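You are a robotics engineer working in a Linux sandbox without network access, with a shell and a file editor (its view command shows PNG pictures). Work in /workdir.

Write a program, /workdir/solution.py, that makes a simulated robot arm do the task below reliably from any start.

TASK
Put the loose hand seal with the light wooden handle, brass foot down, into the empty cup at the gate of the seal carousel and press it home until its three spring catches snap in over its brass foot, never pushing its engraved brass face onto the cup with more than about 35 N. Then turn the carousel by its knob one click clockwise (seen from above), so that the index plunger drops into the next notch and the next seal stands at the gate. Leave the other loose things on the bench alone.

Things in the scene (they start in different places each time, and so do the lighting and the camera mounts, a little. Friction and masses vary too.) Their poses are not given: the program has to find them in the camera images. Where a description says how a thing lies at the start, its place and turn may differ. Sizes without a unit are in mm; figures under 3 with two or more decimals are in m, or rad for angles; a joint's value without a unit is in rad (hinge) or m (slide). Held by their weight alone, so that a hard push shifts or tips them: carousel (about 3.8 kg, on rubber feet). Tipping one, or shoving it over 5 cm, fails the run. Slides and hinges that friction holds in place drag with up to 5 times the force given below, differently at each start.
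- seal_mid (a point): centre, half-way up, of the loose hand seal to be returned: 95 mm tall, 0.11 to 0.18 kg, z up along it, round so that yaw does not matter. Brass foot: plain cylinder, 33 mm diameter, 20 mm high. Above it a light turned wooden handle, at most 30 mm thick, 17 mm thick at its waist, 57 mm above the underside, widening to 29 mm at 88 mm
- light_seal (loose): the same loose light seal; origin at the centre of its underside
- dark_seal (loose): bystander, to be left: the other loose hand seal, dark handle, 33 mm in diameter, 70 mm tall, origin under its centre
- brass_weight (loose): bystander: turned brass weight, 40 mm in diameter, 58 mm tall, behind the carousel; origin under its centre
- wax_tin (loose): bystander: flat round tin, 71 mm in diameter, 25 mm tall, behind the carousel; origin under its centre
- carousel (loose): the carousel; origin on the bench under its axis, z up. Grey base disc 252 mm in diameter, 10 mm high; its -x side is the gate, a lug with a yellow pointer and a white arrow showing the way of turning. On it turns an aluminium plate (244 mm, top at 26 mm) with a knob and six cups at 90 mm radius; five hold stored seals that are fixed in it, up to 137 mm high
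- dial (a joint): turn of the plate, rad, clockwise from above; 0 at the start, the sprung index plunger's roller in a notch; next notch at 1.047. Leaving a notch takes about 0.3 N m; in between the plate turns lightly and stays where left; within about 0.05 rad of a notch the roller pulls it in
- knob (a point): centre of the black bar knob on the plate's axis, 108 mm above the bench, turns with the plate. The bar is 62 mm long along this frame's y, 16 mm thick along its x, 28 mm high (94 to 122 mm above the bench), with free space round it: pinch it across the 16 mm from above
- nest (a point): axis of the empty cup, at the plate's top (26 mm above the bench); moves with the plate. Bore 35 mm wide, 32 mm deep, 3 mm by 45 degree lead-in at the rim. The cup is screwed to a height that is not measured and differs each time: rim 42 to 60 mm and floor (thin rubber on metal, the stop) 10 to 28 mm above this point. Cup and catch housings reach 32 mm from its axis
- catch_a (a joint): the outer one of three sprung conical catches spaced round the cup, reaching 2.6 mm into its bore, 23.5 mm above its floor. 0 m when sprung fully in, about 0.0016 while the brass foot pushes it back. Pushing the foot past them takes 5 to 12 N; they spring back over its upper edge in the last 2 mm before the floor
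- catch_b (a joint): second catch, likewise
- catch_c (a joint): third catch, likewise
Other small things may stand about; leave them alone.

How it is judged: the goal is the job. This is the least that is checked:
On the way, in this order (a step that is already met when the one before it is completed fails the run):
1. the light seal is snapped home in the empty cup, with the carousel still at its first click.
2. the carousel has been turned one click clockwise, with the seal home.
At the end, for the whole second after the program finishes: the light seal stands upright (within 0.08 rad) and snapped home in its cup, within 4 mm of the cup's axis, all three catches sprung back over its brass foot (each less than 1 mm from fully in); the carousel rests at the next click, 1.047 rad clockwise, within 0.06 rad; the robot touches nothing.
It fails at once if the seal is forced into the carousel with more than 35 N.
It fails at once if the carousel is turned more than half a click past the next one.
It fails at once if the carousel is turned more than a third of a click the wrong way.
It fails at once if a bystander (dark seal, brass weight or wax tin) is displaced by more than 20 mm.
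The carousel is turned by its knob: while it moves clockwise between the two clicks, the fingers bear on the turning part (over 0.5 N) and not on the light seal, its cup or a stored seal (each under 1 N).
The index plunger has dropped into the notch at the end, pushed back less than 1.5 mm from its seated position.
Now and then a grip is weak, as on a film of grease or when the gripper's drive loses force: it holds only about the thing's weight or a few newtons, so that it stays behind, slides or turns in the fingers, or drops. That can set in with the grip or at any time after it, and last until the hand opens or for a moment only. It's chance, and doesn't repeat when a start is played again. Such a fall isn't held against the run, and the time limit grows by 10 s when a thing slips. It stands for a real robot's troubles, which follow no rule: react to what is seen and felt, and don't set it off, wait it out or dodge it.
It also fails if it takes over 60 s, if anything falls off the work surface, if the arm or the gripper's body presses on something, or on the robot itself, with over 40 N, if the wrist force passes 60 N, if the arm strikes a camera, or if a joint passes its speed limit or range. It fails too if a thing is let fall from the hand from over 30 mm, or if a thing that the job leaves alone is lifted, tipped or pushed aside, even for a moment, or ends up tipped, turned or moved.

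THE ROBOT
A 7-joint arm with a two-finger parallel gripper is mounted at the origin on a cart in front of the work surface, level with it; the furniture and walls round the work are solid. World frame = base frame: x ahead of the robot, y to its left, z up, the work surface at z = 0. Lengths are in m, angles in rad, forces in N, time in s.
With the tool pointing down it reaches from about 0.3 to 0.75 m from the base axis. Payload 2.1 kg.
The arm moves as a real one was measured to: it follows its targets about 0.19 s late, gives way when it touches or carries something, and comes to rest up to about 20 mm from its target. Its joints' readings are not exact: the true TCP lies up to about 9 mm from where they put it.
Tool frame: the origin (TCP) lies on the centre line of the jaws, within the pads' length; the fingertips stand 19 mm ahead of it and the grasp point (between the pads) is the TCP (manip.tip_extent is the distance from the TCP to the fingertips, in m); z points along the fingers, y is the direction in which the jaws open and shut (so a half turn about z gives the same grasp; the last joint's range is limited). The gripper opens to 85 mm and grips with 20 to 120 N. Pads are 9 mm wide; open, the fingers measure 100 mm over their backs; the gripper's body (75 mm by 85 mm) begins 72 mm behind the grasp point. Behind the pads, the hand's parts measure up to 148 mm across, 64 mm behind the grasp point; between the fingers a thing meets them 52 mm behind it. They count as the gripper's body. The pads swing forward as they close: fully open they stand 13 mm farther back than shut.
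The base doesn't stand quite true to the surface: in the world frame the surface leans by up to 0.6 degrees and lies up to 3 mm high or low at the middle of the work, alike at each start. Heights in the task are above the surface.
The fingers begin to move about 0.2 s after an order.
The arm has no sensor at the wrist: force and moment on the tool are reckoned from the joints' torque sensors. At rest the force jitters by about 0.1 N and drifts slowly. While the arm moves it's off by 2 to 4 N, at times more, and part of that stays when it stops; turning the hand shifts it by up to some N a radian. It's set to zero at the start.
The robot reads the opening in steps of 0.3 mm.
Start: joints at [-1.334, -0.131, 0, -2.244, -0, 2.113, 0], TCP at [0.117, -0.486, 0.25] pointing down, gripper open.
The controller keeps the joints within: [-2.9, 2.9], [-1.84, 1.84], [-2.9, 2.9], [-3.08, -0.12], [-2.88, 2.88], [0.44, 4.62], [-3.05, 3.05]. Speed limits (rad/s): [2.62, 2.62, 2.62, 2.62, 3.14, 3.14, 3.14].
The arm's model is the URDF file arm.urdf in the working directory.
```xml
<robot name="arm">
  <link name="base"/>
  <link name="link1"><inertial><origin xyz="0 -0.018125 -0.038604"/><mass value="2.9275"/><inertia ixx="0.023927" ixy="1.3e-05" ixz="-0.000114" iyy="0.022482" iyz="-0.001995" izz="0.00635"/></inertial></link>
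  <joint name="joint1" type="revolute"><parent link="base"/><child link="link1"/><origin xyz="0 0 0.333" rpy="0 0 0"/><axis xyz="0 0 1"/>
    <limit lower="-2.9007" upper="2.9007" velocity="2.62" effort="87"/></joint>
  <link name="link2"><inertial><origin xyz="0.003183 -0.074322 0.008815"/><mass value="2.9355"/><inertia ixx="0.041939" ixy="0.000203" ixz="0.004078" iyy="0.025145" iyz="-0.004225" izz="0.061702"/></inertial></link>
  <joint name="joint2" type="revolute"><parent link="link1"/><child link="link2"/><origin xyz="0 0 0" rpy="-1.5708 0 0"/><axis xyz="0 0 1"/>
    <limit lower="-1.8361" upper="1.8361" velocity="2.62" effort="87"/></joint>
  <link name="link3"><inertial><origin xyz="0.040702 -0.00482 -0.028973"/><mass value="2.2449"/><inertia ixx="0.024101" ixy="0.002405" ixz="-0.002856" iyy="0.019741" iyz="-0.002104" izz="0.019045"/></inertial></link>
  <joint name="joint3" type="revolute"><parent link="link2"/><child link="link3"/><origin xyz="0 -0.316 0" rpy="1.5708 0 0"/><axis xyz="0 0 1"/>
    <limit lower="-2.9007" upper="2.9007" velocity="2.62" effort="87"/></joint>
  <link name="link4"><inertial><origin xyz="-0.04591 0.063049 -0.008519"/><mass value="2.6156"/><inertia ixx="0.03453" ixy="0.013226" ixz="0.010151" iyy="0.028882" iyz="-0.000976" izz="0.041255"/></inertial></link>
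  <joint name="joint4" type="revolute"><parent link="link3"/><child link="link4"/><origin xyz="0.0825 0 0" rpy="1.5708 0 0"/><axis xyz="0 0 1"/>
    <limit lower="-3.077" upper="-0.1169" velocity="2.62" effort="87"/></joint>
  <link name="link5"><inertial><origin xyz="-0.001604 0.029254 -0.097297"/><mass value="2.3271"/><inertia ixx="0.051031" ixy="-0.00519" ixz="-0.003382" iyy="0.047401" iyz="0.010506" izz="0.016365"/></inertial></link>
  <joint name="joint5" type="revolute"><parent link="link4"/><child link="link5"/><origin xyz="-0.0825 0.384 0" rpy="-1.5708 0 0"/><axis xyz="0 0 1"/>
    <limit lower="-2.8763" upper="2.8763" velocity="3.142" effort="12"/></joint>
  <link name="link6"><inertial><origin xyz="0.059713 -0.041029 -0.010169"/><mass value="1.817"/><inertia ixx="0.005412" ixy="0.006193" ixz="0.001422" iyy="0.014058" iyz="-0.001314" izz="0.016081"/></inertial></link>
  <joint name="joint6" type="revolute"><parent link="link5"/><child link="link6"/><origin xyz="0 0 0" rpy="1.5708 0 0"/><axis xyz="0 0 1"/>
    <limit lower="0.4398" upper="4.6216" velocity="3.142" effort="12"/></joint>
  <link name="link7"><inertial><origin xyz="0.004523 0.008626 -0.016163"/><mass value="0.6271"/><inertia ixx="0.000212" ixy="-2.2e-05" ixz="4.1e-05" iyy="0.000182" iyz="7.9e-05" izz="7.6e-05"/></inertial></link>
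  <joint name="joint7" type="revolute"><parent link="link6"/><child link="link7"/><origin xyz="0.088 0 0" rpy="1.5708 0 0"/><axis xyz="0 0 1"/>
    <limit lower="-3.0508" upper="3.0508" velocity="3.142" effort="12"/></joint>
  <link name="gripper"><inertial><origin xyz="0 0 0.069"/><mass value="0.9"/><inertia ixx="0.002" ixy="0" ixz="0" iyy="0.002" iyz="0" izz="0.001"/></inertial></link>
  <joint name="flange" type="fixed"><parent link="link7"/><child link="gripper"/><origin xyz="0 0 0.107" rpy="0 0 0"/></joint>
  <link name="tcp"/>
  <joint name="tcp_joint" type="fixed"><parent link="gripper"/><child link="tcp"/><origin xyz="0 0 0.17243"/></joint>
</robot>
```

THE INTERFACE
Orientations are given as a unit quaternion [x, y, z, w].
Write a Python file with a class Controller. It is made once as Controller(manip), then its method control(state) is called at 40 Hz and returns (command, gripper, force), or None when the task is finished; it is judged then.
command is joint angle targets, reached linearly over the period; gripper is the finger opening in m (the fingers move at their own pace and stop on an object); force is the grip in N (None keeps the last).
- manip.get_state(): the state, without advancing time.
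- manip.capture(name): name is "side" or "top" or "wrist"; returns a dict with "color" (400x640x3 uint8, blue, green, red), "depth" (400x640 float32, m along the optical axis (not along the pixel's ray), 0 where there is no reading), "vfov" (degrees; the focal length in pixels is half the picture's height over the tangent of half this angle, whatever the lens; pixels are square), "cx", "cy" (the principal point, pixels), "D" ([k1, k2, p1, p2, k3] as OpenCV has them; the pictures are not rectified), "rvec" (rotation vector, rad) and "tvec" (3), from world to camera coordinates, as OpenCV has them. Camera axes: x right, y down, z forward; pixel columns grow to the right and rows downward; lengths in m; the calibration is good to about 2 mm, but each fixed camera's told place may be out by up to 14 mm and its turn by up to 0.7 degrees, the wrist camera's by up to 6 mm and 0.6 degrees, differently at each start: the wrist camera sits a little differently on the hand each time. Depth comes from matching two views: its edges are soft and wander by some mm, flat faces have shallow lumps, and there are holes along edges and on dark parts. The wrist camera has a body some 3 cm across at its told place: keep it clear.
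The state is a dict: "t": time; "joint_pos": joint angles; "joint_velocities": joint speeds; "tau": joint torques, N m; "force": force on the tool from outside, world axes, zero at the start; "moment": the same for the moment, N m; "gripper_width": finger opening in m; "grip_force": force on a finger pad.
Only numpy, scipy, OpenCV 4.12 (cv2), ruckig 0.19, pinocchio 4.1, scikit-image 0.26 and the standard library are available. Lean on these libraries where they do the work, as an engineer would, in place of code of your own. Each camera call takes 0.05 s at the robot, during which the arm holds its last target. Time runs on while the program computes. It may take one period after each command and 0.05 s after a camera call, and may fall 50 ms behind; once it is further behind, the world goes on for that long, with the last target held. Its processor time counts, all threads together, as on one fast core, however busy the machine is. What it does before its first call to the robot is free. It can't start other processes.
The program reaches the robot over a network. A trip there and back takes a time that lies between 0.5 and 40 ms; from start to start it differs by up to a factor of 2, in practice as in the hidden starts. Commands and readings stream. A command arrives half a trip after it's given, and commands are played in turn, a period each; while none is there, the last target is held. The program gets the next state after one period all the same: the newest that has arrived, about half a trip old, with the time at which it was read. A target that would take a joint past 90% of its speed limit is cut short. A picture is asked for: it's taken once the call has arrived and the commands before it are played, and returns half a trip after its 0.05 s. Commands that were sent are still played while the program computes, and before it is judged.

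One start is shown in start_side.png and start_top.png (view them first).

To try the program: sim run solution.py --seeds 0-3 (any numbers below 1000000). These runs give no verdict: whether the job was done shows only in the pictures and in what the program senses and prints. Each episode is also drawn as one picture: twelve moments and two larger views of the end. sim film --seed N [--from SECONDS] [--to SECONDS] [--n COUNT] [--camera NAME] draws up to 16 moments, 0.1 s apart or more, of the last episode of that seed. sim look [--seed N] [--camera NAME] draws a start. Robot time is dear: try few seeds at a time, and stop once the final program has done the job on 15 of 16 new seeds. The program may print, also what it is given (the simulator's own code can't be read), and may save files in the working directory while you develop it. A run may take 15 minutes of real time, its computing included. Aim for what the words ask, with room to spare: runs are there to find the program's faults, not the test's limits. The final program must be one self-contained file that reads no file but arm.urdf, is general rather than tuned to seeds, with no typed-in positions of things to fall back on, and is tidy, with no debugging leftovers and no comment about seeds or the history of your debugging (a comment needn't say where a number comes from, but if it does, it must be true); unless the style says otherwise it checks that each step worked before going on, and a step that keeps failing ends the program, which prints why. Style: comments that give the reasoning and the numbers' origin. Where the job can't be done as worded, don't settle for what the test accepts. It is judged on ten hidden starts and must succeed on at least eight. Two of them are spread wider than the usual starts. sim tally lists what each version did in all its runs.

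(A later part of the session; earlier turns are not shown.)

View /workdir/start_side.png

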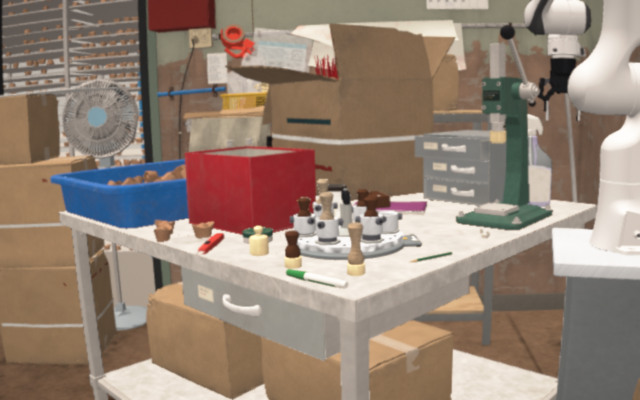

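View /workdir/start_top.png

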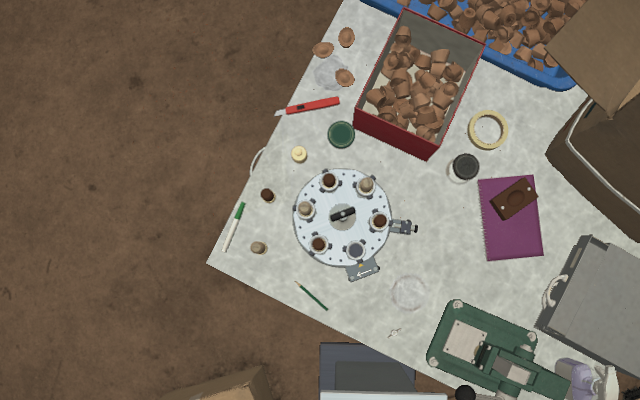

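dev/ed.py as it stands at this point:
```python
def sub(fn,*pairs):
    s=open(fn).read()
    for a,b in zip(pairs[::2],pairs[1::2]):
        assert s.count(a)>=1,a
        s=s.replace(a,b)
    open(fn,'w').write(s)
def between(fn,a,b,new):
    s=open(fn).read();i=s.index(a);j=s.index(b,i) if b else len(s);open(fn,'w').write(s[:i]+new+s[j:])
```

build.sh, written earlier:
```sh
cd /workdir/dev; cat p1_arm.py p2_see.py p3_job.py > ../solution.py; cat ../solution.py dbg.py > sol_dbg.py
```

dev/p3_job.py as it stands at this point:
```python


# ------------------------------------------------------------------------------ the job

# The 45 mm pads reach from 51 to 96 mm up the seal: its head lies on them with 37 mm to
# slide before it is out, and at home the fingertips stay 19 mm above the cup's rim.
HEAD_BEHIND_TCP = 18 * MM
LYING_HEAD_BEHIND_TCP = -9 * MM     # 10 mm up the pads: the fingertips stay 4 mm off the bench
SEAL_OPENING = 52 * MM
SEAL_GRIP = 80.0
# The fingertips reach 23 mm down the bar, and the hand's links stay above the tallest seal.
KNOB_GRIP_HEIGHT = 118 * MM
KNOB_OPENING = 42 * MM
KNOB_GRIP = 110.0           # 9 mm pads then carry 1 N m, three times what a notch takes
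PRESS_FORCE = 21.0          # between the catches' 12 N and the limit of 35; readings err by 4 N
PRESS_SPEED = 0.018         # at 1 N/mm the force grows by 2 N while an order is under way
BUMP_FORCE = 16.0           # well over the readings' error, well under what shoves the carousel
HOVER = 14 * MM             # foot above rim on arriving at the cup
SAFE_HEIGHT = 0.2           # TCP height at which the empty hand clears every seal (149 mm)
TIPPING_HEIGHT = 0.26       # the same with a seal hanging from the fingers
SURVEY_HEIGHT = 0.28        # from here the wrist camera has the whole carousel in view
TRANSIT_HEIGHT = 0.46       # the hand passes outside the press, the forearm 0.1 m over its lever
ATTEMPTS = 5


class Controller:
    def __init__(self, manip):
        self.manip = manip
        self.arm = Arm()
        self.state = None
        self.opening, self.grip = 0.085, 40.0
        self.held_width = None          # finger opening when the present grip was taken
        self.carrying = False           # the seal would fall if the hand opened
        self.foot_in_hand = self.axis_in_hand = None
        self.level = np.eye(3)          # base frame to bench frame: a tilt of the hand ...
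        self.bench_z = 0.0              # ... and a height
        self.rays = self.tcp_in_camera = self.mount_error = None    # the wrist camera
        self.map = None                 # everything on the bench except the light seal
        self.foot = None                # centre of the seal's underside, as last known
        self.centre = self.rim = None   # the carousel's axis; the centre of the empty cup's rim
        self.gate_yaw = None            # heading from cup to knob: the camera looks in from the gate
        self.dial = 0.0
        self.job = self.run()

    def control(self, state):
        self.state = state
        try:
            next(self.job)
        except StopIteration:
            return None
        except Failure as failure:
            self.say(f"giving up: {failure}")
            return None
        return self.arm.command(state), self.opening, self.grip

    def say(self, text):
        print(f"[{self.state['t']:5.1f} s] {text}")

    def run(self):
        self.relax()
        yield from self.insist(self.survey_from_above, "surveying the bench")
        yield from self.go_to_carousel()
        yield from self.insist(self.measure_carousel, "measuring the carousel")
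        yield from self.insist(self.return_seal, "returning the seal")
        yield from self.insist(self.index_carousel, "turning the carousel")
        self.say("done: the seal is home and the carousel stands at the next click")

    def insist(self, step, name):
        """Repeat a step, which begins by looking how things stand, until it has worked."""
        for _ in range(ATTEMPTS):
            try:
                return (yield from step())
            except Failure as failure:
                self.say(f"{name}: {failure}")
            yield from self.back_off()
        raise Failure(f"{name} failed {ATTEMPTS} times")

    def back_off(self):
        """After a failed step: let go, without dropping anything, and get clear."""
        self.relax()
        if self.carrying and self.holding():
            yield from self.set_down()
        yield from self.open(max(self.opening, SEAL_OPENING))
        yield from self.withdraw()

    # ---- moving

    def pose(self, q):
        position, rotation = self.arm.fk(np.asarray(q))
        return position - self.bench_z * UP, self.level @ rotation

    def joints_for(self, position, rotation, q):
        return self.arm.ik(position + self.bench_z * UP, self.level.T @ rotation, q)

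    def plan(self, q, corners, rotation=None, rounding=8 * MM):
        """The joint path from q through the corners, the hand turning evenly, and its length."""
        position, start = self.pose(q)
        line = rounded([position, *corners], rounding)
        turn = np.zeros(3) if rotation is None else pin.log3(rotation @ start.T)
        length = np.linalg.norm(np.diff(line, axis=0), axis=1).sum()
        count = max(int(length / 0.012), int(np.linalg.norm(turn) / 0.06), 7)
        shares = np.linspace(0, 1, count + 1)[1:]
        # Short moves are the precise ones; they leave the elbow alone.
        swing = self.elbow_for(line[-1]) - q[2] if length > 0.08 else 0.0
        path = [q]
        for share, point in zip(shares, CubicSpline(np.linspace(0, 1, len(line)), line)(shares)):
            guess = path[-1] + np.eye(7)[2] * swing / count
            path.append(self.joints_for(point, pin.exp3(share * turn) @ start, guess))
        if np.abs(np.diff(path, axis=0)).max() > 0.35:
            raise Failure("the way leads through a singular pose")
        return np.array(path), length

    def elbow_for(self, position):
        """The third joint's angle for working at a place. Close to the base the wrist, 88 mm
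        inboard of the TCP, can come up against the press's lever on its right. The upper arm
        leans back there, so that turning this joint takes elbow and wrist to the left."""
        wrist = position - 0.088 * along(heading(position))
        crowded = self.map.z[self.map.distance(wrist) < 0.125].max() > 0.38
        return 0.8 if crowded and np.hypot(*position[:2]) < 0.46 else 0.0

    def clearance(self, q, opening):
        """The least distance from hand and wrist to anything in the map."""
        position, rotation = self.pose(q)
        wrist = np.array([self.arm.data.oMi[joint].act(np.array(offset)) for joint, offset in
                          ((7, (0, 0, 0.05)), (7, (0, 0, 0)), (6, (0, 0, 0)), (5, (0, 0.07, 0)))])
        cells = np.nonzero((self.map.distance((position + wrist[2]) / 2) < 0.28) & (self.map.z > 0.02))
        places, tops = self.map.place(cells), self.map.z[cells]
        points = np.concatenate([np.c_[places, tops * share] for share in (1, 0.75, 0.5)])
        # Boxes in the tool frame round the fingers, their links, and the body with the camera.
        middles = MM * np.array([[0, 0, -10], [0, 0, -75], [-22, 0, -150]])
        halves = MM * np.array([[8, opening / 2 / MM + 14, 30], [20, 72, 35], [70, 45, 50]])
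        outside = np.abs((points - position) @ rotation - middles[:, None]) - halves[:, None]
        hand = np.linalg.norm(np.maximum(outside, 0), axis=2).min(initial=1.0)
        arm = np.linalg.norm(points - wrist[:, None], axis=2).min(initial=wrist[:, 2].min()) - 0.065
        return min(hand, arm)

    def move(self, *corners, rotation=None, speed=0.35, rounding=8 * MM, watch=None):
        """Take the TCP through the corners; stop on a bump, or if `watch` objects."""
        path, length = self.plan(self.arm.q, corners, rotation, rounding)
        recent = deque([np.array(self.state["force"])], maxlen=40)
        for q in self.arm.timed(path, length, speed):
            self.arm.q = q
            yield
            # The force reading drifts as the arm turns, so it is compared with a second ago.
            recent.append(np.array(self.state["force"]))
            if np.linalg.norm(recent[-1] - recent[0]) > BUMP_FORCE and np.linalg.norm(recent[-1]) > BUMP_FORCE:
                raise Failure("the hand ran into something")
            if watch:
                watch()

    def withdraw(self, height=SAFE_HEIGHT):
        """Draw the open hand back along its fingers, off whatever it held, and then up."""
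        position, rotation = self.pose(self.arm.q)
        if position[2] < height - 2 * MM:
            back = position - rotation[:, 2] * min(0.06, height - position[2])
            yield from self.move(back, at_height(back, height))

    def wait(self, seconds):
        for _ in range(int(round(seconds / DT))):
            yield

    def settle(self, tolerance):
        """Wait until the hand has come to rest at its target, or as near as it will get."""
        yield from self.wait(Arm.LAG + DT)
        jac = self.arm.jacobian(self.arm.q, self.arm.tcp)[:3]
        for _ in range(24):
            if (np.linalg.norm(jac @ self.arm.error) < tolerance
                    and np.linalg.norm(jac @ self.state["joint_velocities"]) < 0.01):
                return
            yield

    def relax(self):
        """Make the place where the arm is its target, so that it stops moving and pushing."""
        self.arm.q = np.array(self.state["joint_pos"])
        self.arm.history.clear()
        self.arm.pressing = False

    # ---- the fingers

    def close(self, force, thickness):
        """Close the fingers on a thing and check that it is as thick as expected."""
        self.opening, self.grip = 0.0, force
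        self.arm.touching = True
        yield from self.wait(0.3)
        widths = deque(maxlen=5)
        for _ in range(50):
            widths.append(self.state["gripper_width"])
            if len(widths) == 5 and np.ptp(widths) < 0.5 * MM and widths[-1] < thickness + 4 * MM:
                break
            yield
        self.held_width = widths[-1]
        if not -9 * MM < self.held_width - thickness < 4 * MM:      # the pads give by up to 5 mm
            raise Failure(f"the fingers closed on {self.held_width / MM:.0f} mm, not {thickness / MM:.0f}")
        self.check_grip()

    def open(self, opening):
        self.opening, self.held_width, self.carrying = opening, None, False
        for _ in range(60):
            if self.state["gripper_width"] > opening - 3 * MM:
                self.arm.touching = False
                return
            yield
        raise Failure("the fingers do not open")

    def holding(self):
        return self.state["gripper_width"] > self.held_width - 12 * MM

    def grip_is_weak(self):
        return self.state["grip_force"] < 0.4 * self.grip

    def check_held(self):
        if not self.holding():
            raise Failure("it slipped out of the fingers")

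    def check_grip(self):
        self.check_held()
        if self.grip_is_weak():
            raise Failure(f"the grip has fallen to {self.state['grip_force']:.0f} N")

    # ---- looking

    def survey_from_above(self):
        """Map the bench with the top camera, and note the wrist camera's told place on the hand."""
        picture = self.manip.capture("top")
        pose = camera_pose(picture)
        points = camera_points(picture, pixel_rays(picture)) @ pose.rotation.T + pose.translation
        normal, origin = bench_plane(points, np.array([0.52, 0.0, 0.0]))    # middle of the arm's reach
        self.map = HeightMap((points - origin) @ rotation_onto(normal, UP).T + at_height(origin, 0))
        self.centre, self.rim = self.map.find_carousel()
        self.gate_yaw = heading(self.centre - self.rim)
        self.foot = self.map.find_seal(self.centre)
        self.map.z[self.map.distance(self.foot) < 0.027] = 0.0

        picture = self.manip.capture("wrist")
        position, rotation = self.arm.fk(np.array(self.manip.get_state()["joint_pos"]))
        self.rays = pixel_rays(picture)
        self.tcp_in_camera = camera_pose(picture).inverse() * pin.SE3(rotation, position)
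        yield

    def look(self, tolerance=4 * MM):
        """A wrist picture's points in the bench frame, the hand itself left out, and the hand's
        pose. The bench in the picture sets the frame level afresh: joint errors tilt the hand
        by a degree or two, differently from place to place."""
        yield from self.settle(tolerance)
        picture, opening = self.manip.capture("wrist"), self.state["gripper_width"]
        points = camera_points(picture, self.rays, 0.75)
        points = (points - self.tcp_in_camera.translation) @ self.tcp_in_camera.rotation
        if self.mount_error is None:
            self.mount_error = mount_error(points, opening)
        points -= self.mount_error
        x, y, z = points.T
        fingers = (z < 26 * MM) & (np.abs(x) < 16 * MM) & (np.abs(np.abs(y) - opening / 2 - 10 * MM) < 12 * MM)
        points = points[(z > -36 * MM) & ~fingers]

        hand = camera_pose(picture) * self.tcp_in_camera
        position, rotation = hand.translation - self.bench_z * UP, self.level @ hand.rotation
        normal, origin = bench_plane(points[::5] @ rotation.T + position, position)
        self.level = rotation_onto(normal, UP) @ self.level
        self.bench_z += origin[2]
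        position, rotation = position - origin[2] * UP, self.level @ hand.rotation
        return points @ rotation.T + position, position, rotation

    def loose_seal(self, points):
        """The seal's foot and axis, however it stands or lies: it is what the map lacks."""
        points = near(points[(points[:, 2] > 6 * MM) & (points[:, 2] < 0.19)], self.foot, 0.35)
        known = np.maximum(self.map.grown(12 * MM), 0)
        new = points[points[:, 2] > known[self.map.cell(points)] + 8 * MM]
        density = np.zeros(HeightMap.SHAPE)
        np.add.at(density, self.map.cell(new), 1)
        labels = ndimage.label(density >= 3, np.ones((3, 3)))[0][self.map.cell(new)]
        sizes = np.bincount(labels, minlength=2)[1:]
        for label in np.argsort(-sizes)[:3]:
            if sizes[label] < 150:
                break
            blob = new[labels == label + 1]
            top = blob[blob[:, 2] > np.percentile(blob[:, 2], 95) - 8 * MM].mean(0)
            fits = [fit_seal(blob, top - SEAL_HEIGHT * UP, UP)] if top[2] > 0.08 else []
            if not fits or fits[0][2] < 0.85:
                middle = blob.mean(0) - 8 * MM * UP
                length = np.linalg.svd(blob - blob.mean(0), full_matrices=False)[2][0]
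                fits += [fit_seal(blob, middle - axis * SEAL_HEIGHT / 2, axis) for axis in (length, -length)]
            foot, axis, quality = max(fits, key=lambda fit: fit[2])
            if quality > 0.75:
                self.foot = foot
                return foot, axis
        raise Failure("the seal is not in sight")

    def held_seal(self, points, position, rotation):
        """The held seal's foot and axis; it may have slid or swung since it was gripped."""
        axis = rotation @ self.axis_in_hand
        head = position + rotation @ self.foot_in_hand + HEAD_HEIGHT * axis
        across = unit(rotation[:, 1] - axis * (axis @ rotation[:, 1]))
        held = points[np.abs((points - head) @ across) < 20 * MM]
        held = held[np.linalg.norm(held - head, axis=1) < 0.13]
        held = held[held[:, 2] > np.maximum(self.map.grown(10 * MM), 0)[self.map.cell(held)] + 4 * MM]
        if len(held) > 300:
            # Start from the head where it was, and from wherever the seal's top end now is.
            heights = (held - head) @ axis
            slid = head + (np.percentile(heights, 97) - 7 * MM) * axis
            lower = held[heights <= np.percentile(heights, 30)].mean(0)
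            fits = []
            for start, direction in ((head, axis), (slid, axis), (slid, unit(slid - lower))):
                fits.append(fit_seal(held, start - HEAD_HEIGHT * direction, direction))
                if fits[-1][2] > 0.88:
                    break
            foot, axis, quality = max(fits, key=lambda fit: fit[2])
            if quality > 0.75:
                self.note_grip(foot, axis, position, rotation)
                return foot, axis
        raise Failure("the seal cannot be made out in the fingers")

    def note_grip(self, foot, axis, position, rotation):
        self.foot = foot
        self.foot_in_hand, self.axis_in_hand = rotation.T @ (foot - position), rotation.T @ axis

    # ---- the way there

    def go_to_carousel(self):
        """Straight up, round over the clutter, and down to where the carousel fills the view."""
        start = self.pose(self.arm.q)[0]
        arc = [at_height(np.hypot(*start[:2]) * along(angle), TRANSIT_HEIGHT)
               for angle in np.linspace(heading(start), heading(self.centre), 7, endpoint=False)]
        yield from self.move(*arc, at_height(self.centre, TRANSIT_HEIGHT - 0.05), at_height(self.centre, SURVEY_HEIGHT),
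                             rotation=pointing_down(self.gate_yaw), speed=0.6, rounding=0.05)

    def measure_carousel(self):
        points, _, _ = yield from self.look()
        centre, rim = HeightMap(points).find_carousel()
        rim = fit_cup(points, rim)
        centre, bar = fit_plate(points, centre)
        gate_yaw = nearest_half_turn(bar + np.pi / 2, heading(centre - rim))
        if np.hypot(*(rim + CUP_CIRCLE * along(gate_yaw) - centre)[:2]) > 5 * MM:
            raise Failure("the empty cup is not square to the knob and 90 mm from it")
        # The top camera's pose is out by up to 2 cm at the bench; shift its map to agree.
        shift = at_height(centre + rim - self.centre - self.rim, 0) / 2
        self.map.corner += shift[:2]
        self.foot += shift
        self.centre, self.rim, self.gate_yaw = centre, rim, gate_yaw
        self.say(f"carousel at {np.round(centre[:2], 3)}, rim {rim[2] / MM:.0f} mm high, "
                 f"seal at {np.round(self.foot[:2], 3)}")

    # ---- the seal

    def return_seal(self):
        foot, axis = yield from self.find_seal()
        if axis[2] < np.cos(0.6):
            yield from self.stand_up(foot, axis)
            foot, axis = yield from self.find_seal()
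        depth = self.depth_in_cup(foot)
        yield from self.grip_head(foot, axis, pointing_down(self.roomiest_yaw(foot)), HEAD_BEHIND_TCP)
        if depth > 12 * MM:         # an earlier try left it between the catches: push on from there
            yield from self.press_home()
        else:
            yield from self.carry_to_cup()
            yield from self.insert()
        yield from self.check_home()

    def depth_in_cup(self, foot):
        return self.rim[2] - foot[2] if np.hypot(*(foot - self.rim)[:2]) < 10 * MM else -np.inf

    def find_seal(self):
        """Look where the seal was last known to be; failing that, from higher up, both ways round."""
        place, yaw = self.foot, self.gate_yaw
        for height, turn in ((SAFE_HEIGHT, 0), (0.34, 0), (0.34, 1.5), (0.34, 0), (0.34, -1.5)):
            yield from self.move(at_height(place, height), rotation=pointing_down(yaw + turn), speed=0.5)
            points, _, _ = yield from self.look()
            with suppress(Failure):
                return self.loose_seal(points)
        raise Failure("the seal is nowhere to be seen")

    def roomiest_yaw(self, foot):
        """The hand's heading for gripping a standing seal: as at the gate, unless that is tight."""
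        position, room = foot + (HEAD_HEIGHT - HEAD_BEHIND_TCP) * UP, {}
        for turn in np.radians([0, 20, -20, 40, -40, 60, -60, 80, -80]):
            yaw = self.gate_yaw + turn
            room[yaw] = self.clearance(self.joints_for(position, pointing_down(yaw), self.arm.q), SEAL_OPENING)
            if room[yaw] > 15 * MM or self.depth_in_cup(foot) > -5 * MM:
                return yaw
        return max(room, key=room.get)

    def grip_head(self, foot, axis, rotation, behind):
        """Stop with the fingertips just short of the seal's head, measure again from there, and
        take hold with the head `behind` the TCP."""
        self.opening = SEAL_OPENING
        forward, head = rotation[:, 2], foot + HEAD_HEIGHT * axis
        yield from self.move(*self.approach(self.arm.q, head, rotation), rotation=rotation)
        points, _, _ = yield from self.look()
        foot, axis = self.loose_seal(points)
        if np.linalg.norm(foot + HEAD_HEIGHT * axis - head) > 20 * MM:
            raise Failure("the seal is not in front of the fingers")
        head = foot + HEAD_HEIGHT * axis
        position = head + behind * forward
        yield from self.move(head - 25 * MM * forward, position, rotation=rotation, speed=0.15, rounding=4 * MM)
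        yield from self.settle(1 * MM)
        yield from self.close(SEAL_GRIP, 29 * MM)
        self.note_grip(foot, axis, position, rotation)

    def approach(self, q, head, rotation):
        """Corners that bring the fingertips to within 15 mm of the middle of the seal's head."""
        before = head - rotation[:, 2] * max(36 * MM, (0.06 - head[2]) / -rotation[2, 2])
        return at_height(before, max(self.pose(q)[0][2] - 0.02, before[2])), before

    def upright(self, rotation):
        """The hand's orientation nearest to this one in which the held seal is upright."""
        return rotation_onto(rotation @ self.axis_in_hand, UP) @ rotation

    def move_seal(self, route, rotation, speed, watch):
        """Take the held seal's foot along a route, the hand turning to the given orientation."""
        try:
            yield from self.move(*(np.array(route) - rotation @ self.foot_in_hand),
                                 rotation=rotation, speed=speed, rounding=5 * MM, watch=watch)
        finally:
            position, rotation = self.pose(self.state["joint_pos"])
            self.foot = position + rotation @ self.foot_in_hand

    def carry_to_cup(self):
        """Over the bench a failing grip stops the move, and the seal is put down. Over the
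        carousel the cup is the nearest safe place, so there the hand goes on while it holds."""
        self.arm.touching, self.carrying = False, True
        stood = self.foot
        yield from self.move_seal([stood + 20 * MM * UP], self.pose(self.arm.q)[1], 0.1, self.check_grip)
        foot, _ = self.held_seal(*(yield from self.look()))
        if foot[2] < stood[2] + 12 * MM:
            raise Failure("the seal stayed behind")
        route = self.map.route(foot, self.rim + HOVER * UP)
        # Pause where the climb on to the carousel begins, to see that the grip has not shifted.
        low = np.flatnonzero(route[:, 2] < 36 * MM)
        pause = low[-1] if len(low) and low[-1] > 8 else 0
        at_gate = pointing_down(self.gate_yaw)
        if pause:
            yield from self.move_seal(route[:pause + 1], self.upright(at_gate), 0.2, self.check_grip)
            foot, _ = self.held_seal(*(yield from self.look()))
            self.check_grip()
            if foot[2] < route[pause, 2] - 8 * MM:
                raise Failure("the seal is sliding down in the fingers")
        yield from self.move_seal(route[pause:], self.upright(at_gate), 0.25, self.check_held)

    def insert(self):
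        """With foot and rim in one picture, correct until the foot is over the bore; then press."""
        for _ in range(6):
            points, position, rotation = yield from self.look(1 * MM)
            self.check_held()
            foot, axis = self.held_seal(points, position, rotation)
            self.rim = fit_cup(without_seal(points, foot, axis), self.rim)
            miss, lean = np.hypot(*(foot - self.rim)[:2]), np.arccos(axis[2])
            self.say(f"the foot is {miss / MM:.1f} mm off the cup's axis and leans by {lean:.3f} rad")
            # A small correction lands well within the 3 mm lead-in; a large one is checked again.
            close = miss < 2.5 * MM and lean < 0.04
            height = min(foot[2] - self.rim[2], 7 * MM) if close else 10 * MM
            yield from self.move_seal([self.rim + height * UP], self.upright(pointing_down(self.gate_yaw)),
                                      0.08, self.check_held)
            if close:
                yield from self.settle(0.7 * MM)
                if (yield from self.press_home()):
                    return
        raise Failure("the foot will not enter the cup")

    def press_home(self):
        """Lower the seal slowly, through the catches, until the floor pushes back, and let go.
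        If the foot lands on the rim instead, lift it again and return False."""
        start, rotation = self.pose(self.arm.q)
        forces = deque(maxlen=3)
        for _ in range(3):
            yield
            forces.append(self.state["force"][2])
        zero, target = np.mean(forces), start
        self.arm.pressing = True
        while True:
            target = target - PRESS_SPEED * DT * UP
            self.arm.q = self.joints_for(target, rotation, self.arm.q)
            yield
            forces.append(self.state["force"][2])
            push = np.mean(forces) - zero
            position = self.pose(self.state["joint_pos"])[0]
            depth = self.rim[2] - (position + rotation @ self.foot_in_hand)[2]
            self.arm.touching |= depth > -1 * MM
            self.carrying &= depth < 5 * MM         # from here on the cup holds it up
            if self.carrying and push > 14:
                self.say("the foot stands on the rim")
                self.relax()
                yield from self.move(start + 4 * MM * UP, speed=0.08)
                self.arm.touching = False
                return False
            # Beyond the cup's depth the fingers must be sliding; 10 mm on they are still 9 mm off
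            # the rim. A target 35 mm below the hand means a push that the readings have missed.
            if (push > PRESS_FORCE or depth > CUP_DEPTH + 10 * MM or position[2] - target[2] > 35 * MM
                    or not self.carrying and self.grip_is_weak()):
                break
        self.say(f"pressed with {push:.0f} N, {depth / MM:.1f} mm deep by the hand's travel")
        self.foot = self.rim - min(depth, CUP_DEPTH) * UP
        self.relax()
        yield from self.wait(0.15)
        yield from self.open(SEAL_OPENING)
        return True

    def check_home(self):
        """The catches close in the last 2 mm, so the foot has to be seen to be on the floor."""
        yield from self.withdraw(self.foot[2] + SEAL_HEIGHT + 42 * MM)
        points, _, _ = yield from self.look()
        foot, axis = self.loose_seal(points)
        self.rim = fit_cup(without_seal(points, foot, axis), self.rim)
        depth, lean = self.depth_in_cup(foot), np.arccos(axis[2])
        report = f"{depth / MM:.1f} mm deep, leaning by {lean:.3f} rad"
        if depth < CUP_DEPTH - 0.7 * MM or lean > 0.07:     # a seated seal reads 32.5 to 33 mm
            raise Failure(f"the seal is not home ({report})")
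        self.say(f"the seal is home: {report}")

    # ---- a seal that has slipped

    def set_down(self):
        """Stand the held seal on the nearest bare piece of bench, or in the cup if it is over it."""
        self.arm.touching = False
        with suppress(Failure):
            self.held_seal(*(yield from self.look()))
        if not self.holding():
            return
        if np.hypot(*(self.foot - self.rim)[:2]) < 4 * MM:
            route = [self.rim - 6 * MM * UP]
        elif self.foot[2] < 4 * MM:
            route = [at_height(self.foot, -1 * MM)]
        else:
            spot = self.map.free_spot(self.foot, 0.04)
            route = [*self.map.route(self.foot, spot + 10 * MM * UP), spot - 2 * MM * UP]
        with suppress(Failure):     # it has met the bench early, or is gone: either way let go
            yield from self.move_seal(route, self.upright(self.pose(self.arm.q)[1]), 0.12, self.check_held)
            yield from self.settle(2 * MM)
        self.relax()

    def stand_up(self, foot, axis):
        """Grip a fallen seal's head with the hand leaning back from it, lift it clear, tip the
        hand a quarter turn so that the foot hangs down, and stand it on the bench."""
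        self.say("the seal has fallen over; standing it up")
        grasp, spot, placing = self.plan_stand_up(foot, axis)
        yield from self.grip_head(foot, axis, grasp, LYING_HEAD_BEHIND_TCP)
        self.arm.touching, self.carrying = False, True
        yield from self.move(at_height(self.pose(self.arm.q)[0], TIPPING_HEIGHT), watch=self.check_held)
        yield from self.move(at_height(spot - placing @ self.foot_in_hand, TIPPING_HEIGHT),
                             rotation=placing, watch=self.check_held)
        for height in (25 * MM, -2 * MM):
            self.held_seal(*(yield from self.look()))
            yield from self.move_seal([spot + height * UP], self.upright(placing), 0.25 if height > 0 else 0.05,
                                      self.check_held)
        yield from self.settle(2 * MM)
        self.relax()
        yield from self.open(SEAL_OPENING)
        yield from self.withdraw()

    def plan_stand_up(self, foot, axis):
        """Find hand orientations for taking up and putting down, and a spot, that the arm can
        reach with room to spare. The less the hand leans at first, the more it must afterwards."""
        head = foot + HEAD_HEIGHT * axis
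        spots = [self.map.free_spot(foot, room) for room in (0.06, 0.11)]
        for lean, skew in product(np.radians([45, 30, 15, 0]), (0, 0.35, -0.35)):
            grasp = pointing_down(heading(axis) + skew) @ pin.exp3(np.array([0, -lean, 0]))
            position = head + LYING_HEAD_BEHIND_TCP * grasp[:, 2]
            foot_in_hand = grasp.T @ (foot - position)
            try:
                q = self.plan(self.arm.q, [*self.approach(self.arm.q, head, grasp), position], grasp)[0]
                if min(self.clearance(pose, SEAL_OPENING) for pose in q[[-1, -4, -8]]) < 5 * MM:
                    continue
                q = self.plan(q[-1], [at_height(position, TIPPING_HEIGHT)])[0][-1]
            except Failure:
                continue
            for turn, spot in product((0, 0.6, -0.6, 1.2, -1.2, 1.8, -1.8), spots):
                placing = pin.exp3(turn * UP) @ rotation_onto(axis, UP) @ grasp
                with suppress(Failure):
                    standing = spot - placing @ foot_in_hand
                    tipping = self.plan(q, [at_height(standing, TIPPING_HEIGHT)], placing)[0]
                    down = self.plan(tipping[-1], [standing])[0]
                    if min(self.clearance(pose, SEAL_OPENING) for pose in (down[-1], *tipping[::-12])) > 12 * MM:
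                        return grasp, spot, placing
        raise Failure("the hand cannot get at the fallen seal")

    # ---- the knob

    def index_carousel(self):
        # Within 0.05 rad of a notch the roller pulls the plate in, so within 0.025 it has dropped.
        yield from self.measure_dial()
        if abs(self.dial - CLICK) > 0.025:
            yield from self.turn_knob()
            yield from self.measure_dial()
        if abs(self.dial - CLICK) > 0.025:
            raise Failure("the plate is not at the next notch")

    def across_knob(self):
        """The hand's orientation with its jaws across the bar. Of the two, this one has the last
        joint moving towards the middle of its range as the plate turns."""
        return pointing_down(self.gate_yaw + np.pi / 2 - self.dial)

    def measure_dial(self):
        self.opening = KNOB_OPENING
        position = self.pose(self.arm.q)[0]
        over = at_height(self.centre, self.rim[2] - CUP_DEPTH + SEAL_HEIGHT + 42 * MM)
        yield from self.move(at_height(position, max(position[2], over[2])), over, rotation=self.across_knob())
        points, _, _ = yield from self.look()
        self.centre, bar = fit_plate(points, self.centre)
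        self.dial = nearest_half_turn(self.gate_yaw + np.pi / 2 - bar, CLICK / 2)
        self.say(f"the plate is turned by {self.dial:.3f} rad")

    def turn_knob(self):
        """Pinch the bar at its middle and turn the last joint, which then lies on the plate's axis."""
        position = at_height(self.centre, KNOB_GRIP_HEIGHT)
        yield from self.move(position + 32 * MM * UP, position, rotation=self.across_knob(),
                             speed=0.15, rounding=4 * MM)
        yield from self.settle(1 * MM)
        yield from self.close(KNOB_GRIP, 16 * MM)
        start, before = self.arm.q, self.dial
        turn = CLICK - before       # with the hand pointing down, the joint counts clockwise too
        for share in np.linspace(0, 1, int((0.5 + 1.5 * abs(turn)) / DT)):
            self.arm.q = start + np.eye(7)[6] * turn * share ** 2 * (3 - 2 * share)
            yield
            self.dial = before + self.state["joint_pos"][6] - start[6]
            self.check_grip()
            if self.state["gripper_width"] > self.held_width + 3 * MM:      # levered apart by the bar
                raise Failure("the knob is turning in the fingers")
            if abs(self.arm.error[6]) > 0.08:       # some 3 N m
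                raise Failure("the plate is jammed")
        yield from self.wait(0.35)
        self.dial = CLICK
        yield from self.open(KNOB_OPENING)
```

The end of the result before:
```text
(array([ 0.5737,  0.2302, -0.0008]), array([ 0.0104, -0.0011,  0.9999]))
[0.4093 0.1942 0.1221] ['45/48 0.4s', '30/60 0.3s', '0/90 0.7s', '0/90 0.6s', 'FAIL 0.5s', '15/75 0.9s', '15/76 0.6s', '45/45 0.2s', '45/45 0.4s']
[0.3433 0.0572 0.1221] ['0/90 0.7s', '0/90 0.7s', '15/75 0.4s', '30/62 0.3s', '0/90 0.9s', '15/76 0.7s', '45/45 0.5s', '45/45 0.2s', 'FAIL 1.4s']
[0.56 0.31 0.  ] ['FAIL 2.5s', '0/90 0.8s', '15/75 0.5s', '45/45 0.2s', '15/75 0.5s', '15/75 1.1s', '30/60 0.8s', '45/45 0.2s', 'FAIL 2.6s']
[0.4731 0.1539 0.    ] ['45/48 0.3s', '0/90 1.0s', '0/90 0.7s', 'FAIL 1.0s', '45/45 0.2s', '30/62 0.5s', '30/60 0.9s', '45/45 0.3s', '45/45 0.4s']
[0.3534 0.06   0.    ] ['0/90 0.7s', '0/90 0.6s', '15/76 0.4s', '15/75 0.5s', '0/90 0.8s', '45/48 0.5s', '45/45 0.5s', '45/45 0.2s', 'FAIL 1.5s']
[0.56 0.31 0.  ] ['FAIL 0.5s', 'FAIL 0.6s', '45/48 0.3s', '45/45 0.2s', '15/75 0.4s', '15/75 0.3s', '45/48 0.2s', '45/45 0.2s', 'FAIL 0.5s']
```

```bash
cd /workdir/dev; python - <<'E'
from ed import *
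sub('p3_job.py','''        for lean, skew in product(np.radians([45, 30, 15, 0]), (0, 0.35, -0.35)):
            grasp = pointing_down(heading(axis) + skew) @ pin.exp3(np.array([0, -lean, 0]))
''','''        # With the hand turned about, the camera sees less of the seal; that is the last resort.
        for about, lean, skew in product((0, np.pi), np.radians([45, 30, 15, 0]), (0, 0.35, -0.35)):
            grasp = pointing_down(heading(axis) + skew) @ pin.exp3(np.array([0, -lean, 0])) @ pin.exp3(about * UP)
''','''            self.held_seal(*(yield from self.look()))
            yield from self.move_seal([spot + height''','''            with suppress(Failure):     # hidden behind its own head, it is taken to be as gripped
                self.held_seal(*(yield from self.look()))
            yield from self.move_seal([spot + height''')
E
cat > fault.py <<'E'

_Dbg = Controller
class Controller(_Dbg):
    _on = False; _done = False; _t0 = None
    def control(s, st):
        if s._on and HIDE: st = dict(st, grip_force=s.grip, gripper_width=st['gripper_width'] - (0.003 if s.held_width else 0))
        r = super().control(st)
        if r is None: return r
        if not s._done and s.held_width is not None and WHEN(s):
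            s._on = s._done = True; s._t0 = st['t']; print('FAULT at', st['t'])
        if s._on and (s.opening > 0 or st['t'] - s._t0 > LASTS): s._on = False
        return (r[0], WIDTH, r[2]) if s._on else r
E
cat > mkf.sh <<'E'
# name when width hide lasts
cd /workdir/dev; (cat sol_dbg.py; echo "WHEN=lambda s: $2"; echo "WIDTH=$3; HIDE=$4; LASTS=$5"; cat fault.py) > f_$1.py
E
sh build.sh
D='np.hypot(*(s.pose(s.arm.q)[0]-s.rim)[:2])'; Z='s.pose(s.arm.q)[0][2]'
sh mkf.sh low "$D<0.17" 0.0292 False 99
sh mkf.sh grease "$D<0.17" 0.0292 True 99
sh mkf.sh climb "$Z>0.125" 0.031 False 99
sh mkf.sh press "s.arm.pressing and not s.carrying" 0.0292 True 99
sh mkf.sh knob "s.grip>100 and s.dial>0.4" 0.022 False 99
cd ..; for f in "low 4" "grease 5" "climb 6" "press 8" "knob 10"; do set -- $f; echo "== $1"; sim run dev/f_$1.py --seeds $2 2>&1; done
```

```text
== low
seed 4: ran (33.47 s, 0.51 s of it while the program computed)
  peaks (forces smoothed over 0.04 s; joint_speed as a share of its limit): {'wrist_N': 20.26, 'joint_speed': 0.54}
  printed:
    [  2.9 s] carousel at [0.532 0.018], rim 79 mm high, seal at [0.574 0.229]
    FAULT at 8.175
    [  8.4 s] returning the seal: the grip has fallen to 13 N
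    [ 19.2 s] the foot is 1.0 mm off the cup's axis and leans by 0.001 rad
    [ 23.3 s] pressed with 21 N, 33.5 mm deep by the hand's travel
    [ 24.7 s] the seal is home: 32.8 mm deep, leaning by 0.021 rad
    [ 26.5 s] the plate is turned by -0.005 rad
    [ 32.0 s] the plate is turned by 1.044 rad
    [ 32.0 s] done: the seal is home and the carousel stands at the next click
    mount [-0.00154746  0.00116567  0.00428051] level [ 1.35729842e-02  2.67266087e-02 -5.89170694e-05]
    log 7
seed 4 drawn, picture: /workdir/pics/film_11_4.png
1 run
== grease
seed 5: ran (19.22 s, 0.92 s of it while the program computed)
  peaks (forces smoothed over 0.04 s; joint_speed as a share of its limit): {'wrist_N': 3.95, 'joint_speed': 0.58}
  printed:
    [  2.9 s] carousel at [0.613 0.032], rim 69 mm high, seal at [0.47  0.326]
    FAULT at 8.6333
    [  9.6 s] returning the seal: the seal is sliding down in the fingers
    [ 15.6 s] the seal has fallen over; standing it up
    [ 15.6 s] returning the seal: the hand cannot get at the fallen seal
    [ 16.3 s] the seal has fallen over; standing it up
    [ 16.3 s] returning the seal: the hand cannot get at the fallen seal
    [ 16.9 s] the seal has fallen over; standing it up
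    [ 16.9 s] returning the seal: the hand cannot get at the fallen seal
    [ 17.6 s] the seal has fallen over; standing it up
    [ 17.6 s] returning the seal: the hand cannot get at the fallen seal
    [ 17.6 s] giving up: returning the seal failed 5 times
    mount [-0.00458618 -0.00022127  0.00246759] level [ 0.00729204  0.02461203 -0.00010464]
    log 8
seed 5 drawn, picture: /workdir/pics/film_12_5.png
1 run
== climb
seed 6: ran (46.18 s, 0.21 s of it while the program computed)
  peaks (forces smoothed over 0.04 s; joint_speed as a share of its limit): {'wrist_N': 21.29, 'joint_speed': 0.53}
  printed:
    [  2.9 s] carousel at [0.596 0.064], rim 86 mm high, seal at [0.507 0.341]
    FAULT at 10.0083
    [ 11.4 s] returning the seal: the seal cannot be made out in the fingers
    [ 13.8 s] the seal has fallen over; standing it up
    [ 18.8 s] returning the seal: the arm cannot reach [0.455 0.137 0.255]
    [ 31.3 s] the foot is 0.5 mm off the cup's axis and leans by 0.003 rad
    [ 36.1 s] pressed with 21 N, 33.5 mm deep by the hand's travel
    [ 37.5 s] the seal is home: 32.8 mm deep, leaning by 0.026 rad
    [ 39.3 s] the plate is turned by -0.001 rad
    [ 44.7 s] the plate is turned by 1.054 rad
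    [ 44.7 s] done: the seal is home and the carousel stands at the next click
    mount [ 6.58047292e-05 -5.39871973e-04 -4.36588274e-03] level [0.01321343 0.02872031 0.00012895]
    log 9
seed 6 drawn, picture: /workdir/pics/film_13_6.png
1 run
== press
seed 8: ran (32.36 s, 0.12 s of it while the program computed)
  peaks (forces smoothed over 0.04 s; joint_speed as a share of its limit): {'wrist_N': 11.78, 'joint_speed': 0.55}
  printed:
    [  2.8 s] carousel at [0.558 0.04 ], rim 84 mm high, seal at [0.494 0.308]
    [ 11.3 s] the foot is 3.0 mm off the cup's axis and leans by 0.010 rad
    [ 11.9 s] the foot is 1.3 mm off the cup's axis and leans by 0.005 rad
    FAULT at 13.4333
    [ 15.7 s] pressed with 2 N, 42.3 mm deep by the hand's travel
    [ 17.2 s] returning the seal: the seal is not home (15.6 mm deep, leaning by 0.060 rad)
    [ 22.1 s] pressed with 7 N, 33.4 mm deep by the hand's travel
    [ 23.7 s] the seal is home: 33.0 mm deep, leaning by 0.017 rad
    [ 25.4 s] the plate is turned by -0.002 rad
    [ 30.9 s] the plate is turned by 1.045 rad
    [ 30.9 s] done: the seal is home and the carousel stands at the next click
    mount [ 0.00125056  0.00331041 -0.00163329] level [ 7.24622870e-03  2.11096350e-02 -2.82580582e-05]
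    log 10
seed 8 drawn, picture: /workdir/pics/film_14_8.png
1 run
== knob
seed 10: ran (30.3 s, 0.16 s of it while the program computed)
  peaks (forces smoothed over 0.04 s; joint_speed as a share of its limit): {'wrist_N': 22.99, 'joint_speed': 0.54}
  printed:
    [  3.1 s] carousel at [0.606 0.005], rim 78 mm high, seal at [0.546 0.252]
    [ 11.2 s] the foot is 1.1 mm off the cup's axis and leans by 0.019 rad
    [ 16.2 s] pressed with 22 N, 33.4 mm deep by the hand's travel
    [ 17.8 s] the seal is home: 32.9 mm deep, leaning by 0.014 rad
    [ 19.6 s] the plate is turned by -0.003 rad
    FAULT at 22.3667
    [ 22.6 s] turning the carousel: the grip has fallen to 21 N
    [ 24.4 s] the plate is turned by 0.628 rad
    [ 28.8 s] the plate is turned by 1.046 rad
    [ 28.8 s] done: the seal is home and the carousel stands at the next click
    mount [0.00331771 0.00507626 0.00267128] level [ 1.85015480e-02  2.54233991e-02 -5.47315613e-05]
    log 11
seed 10 drawn, picture: /workdir/pics/film_15_10.png
1 run
```

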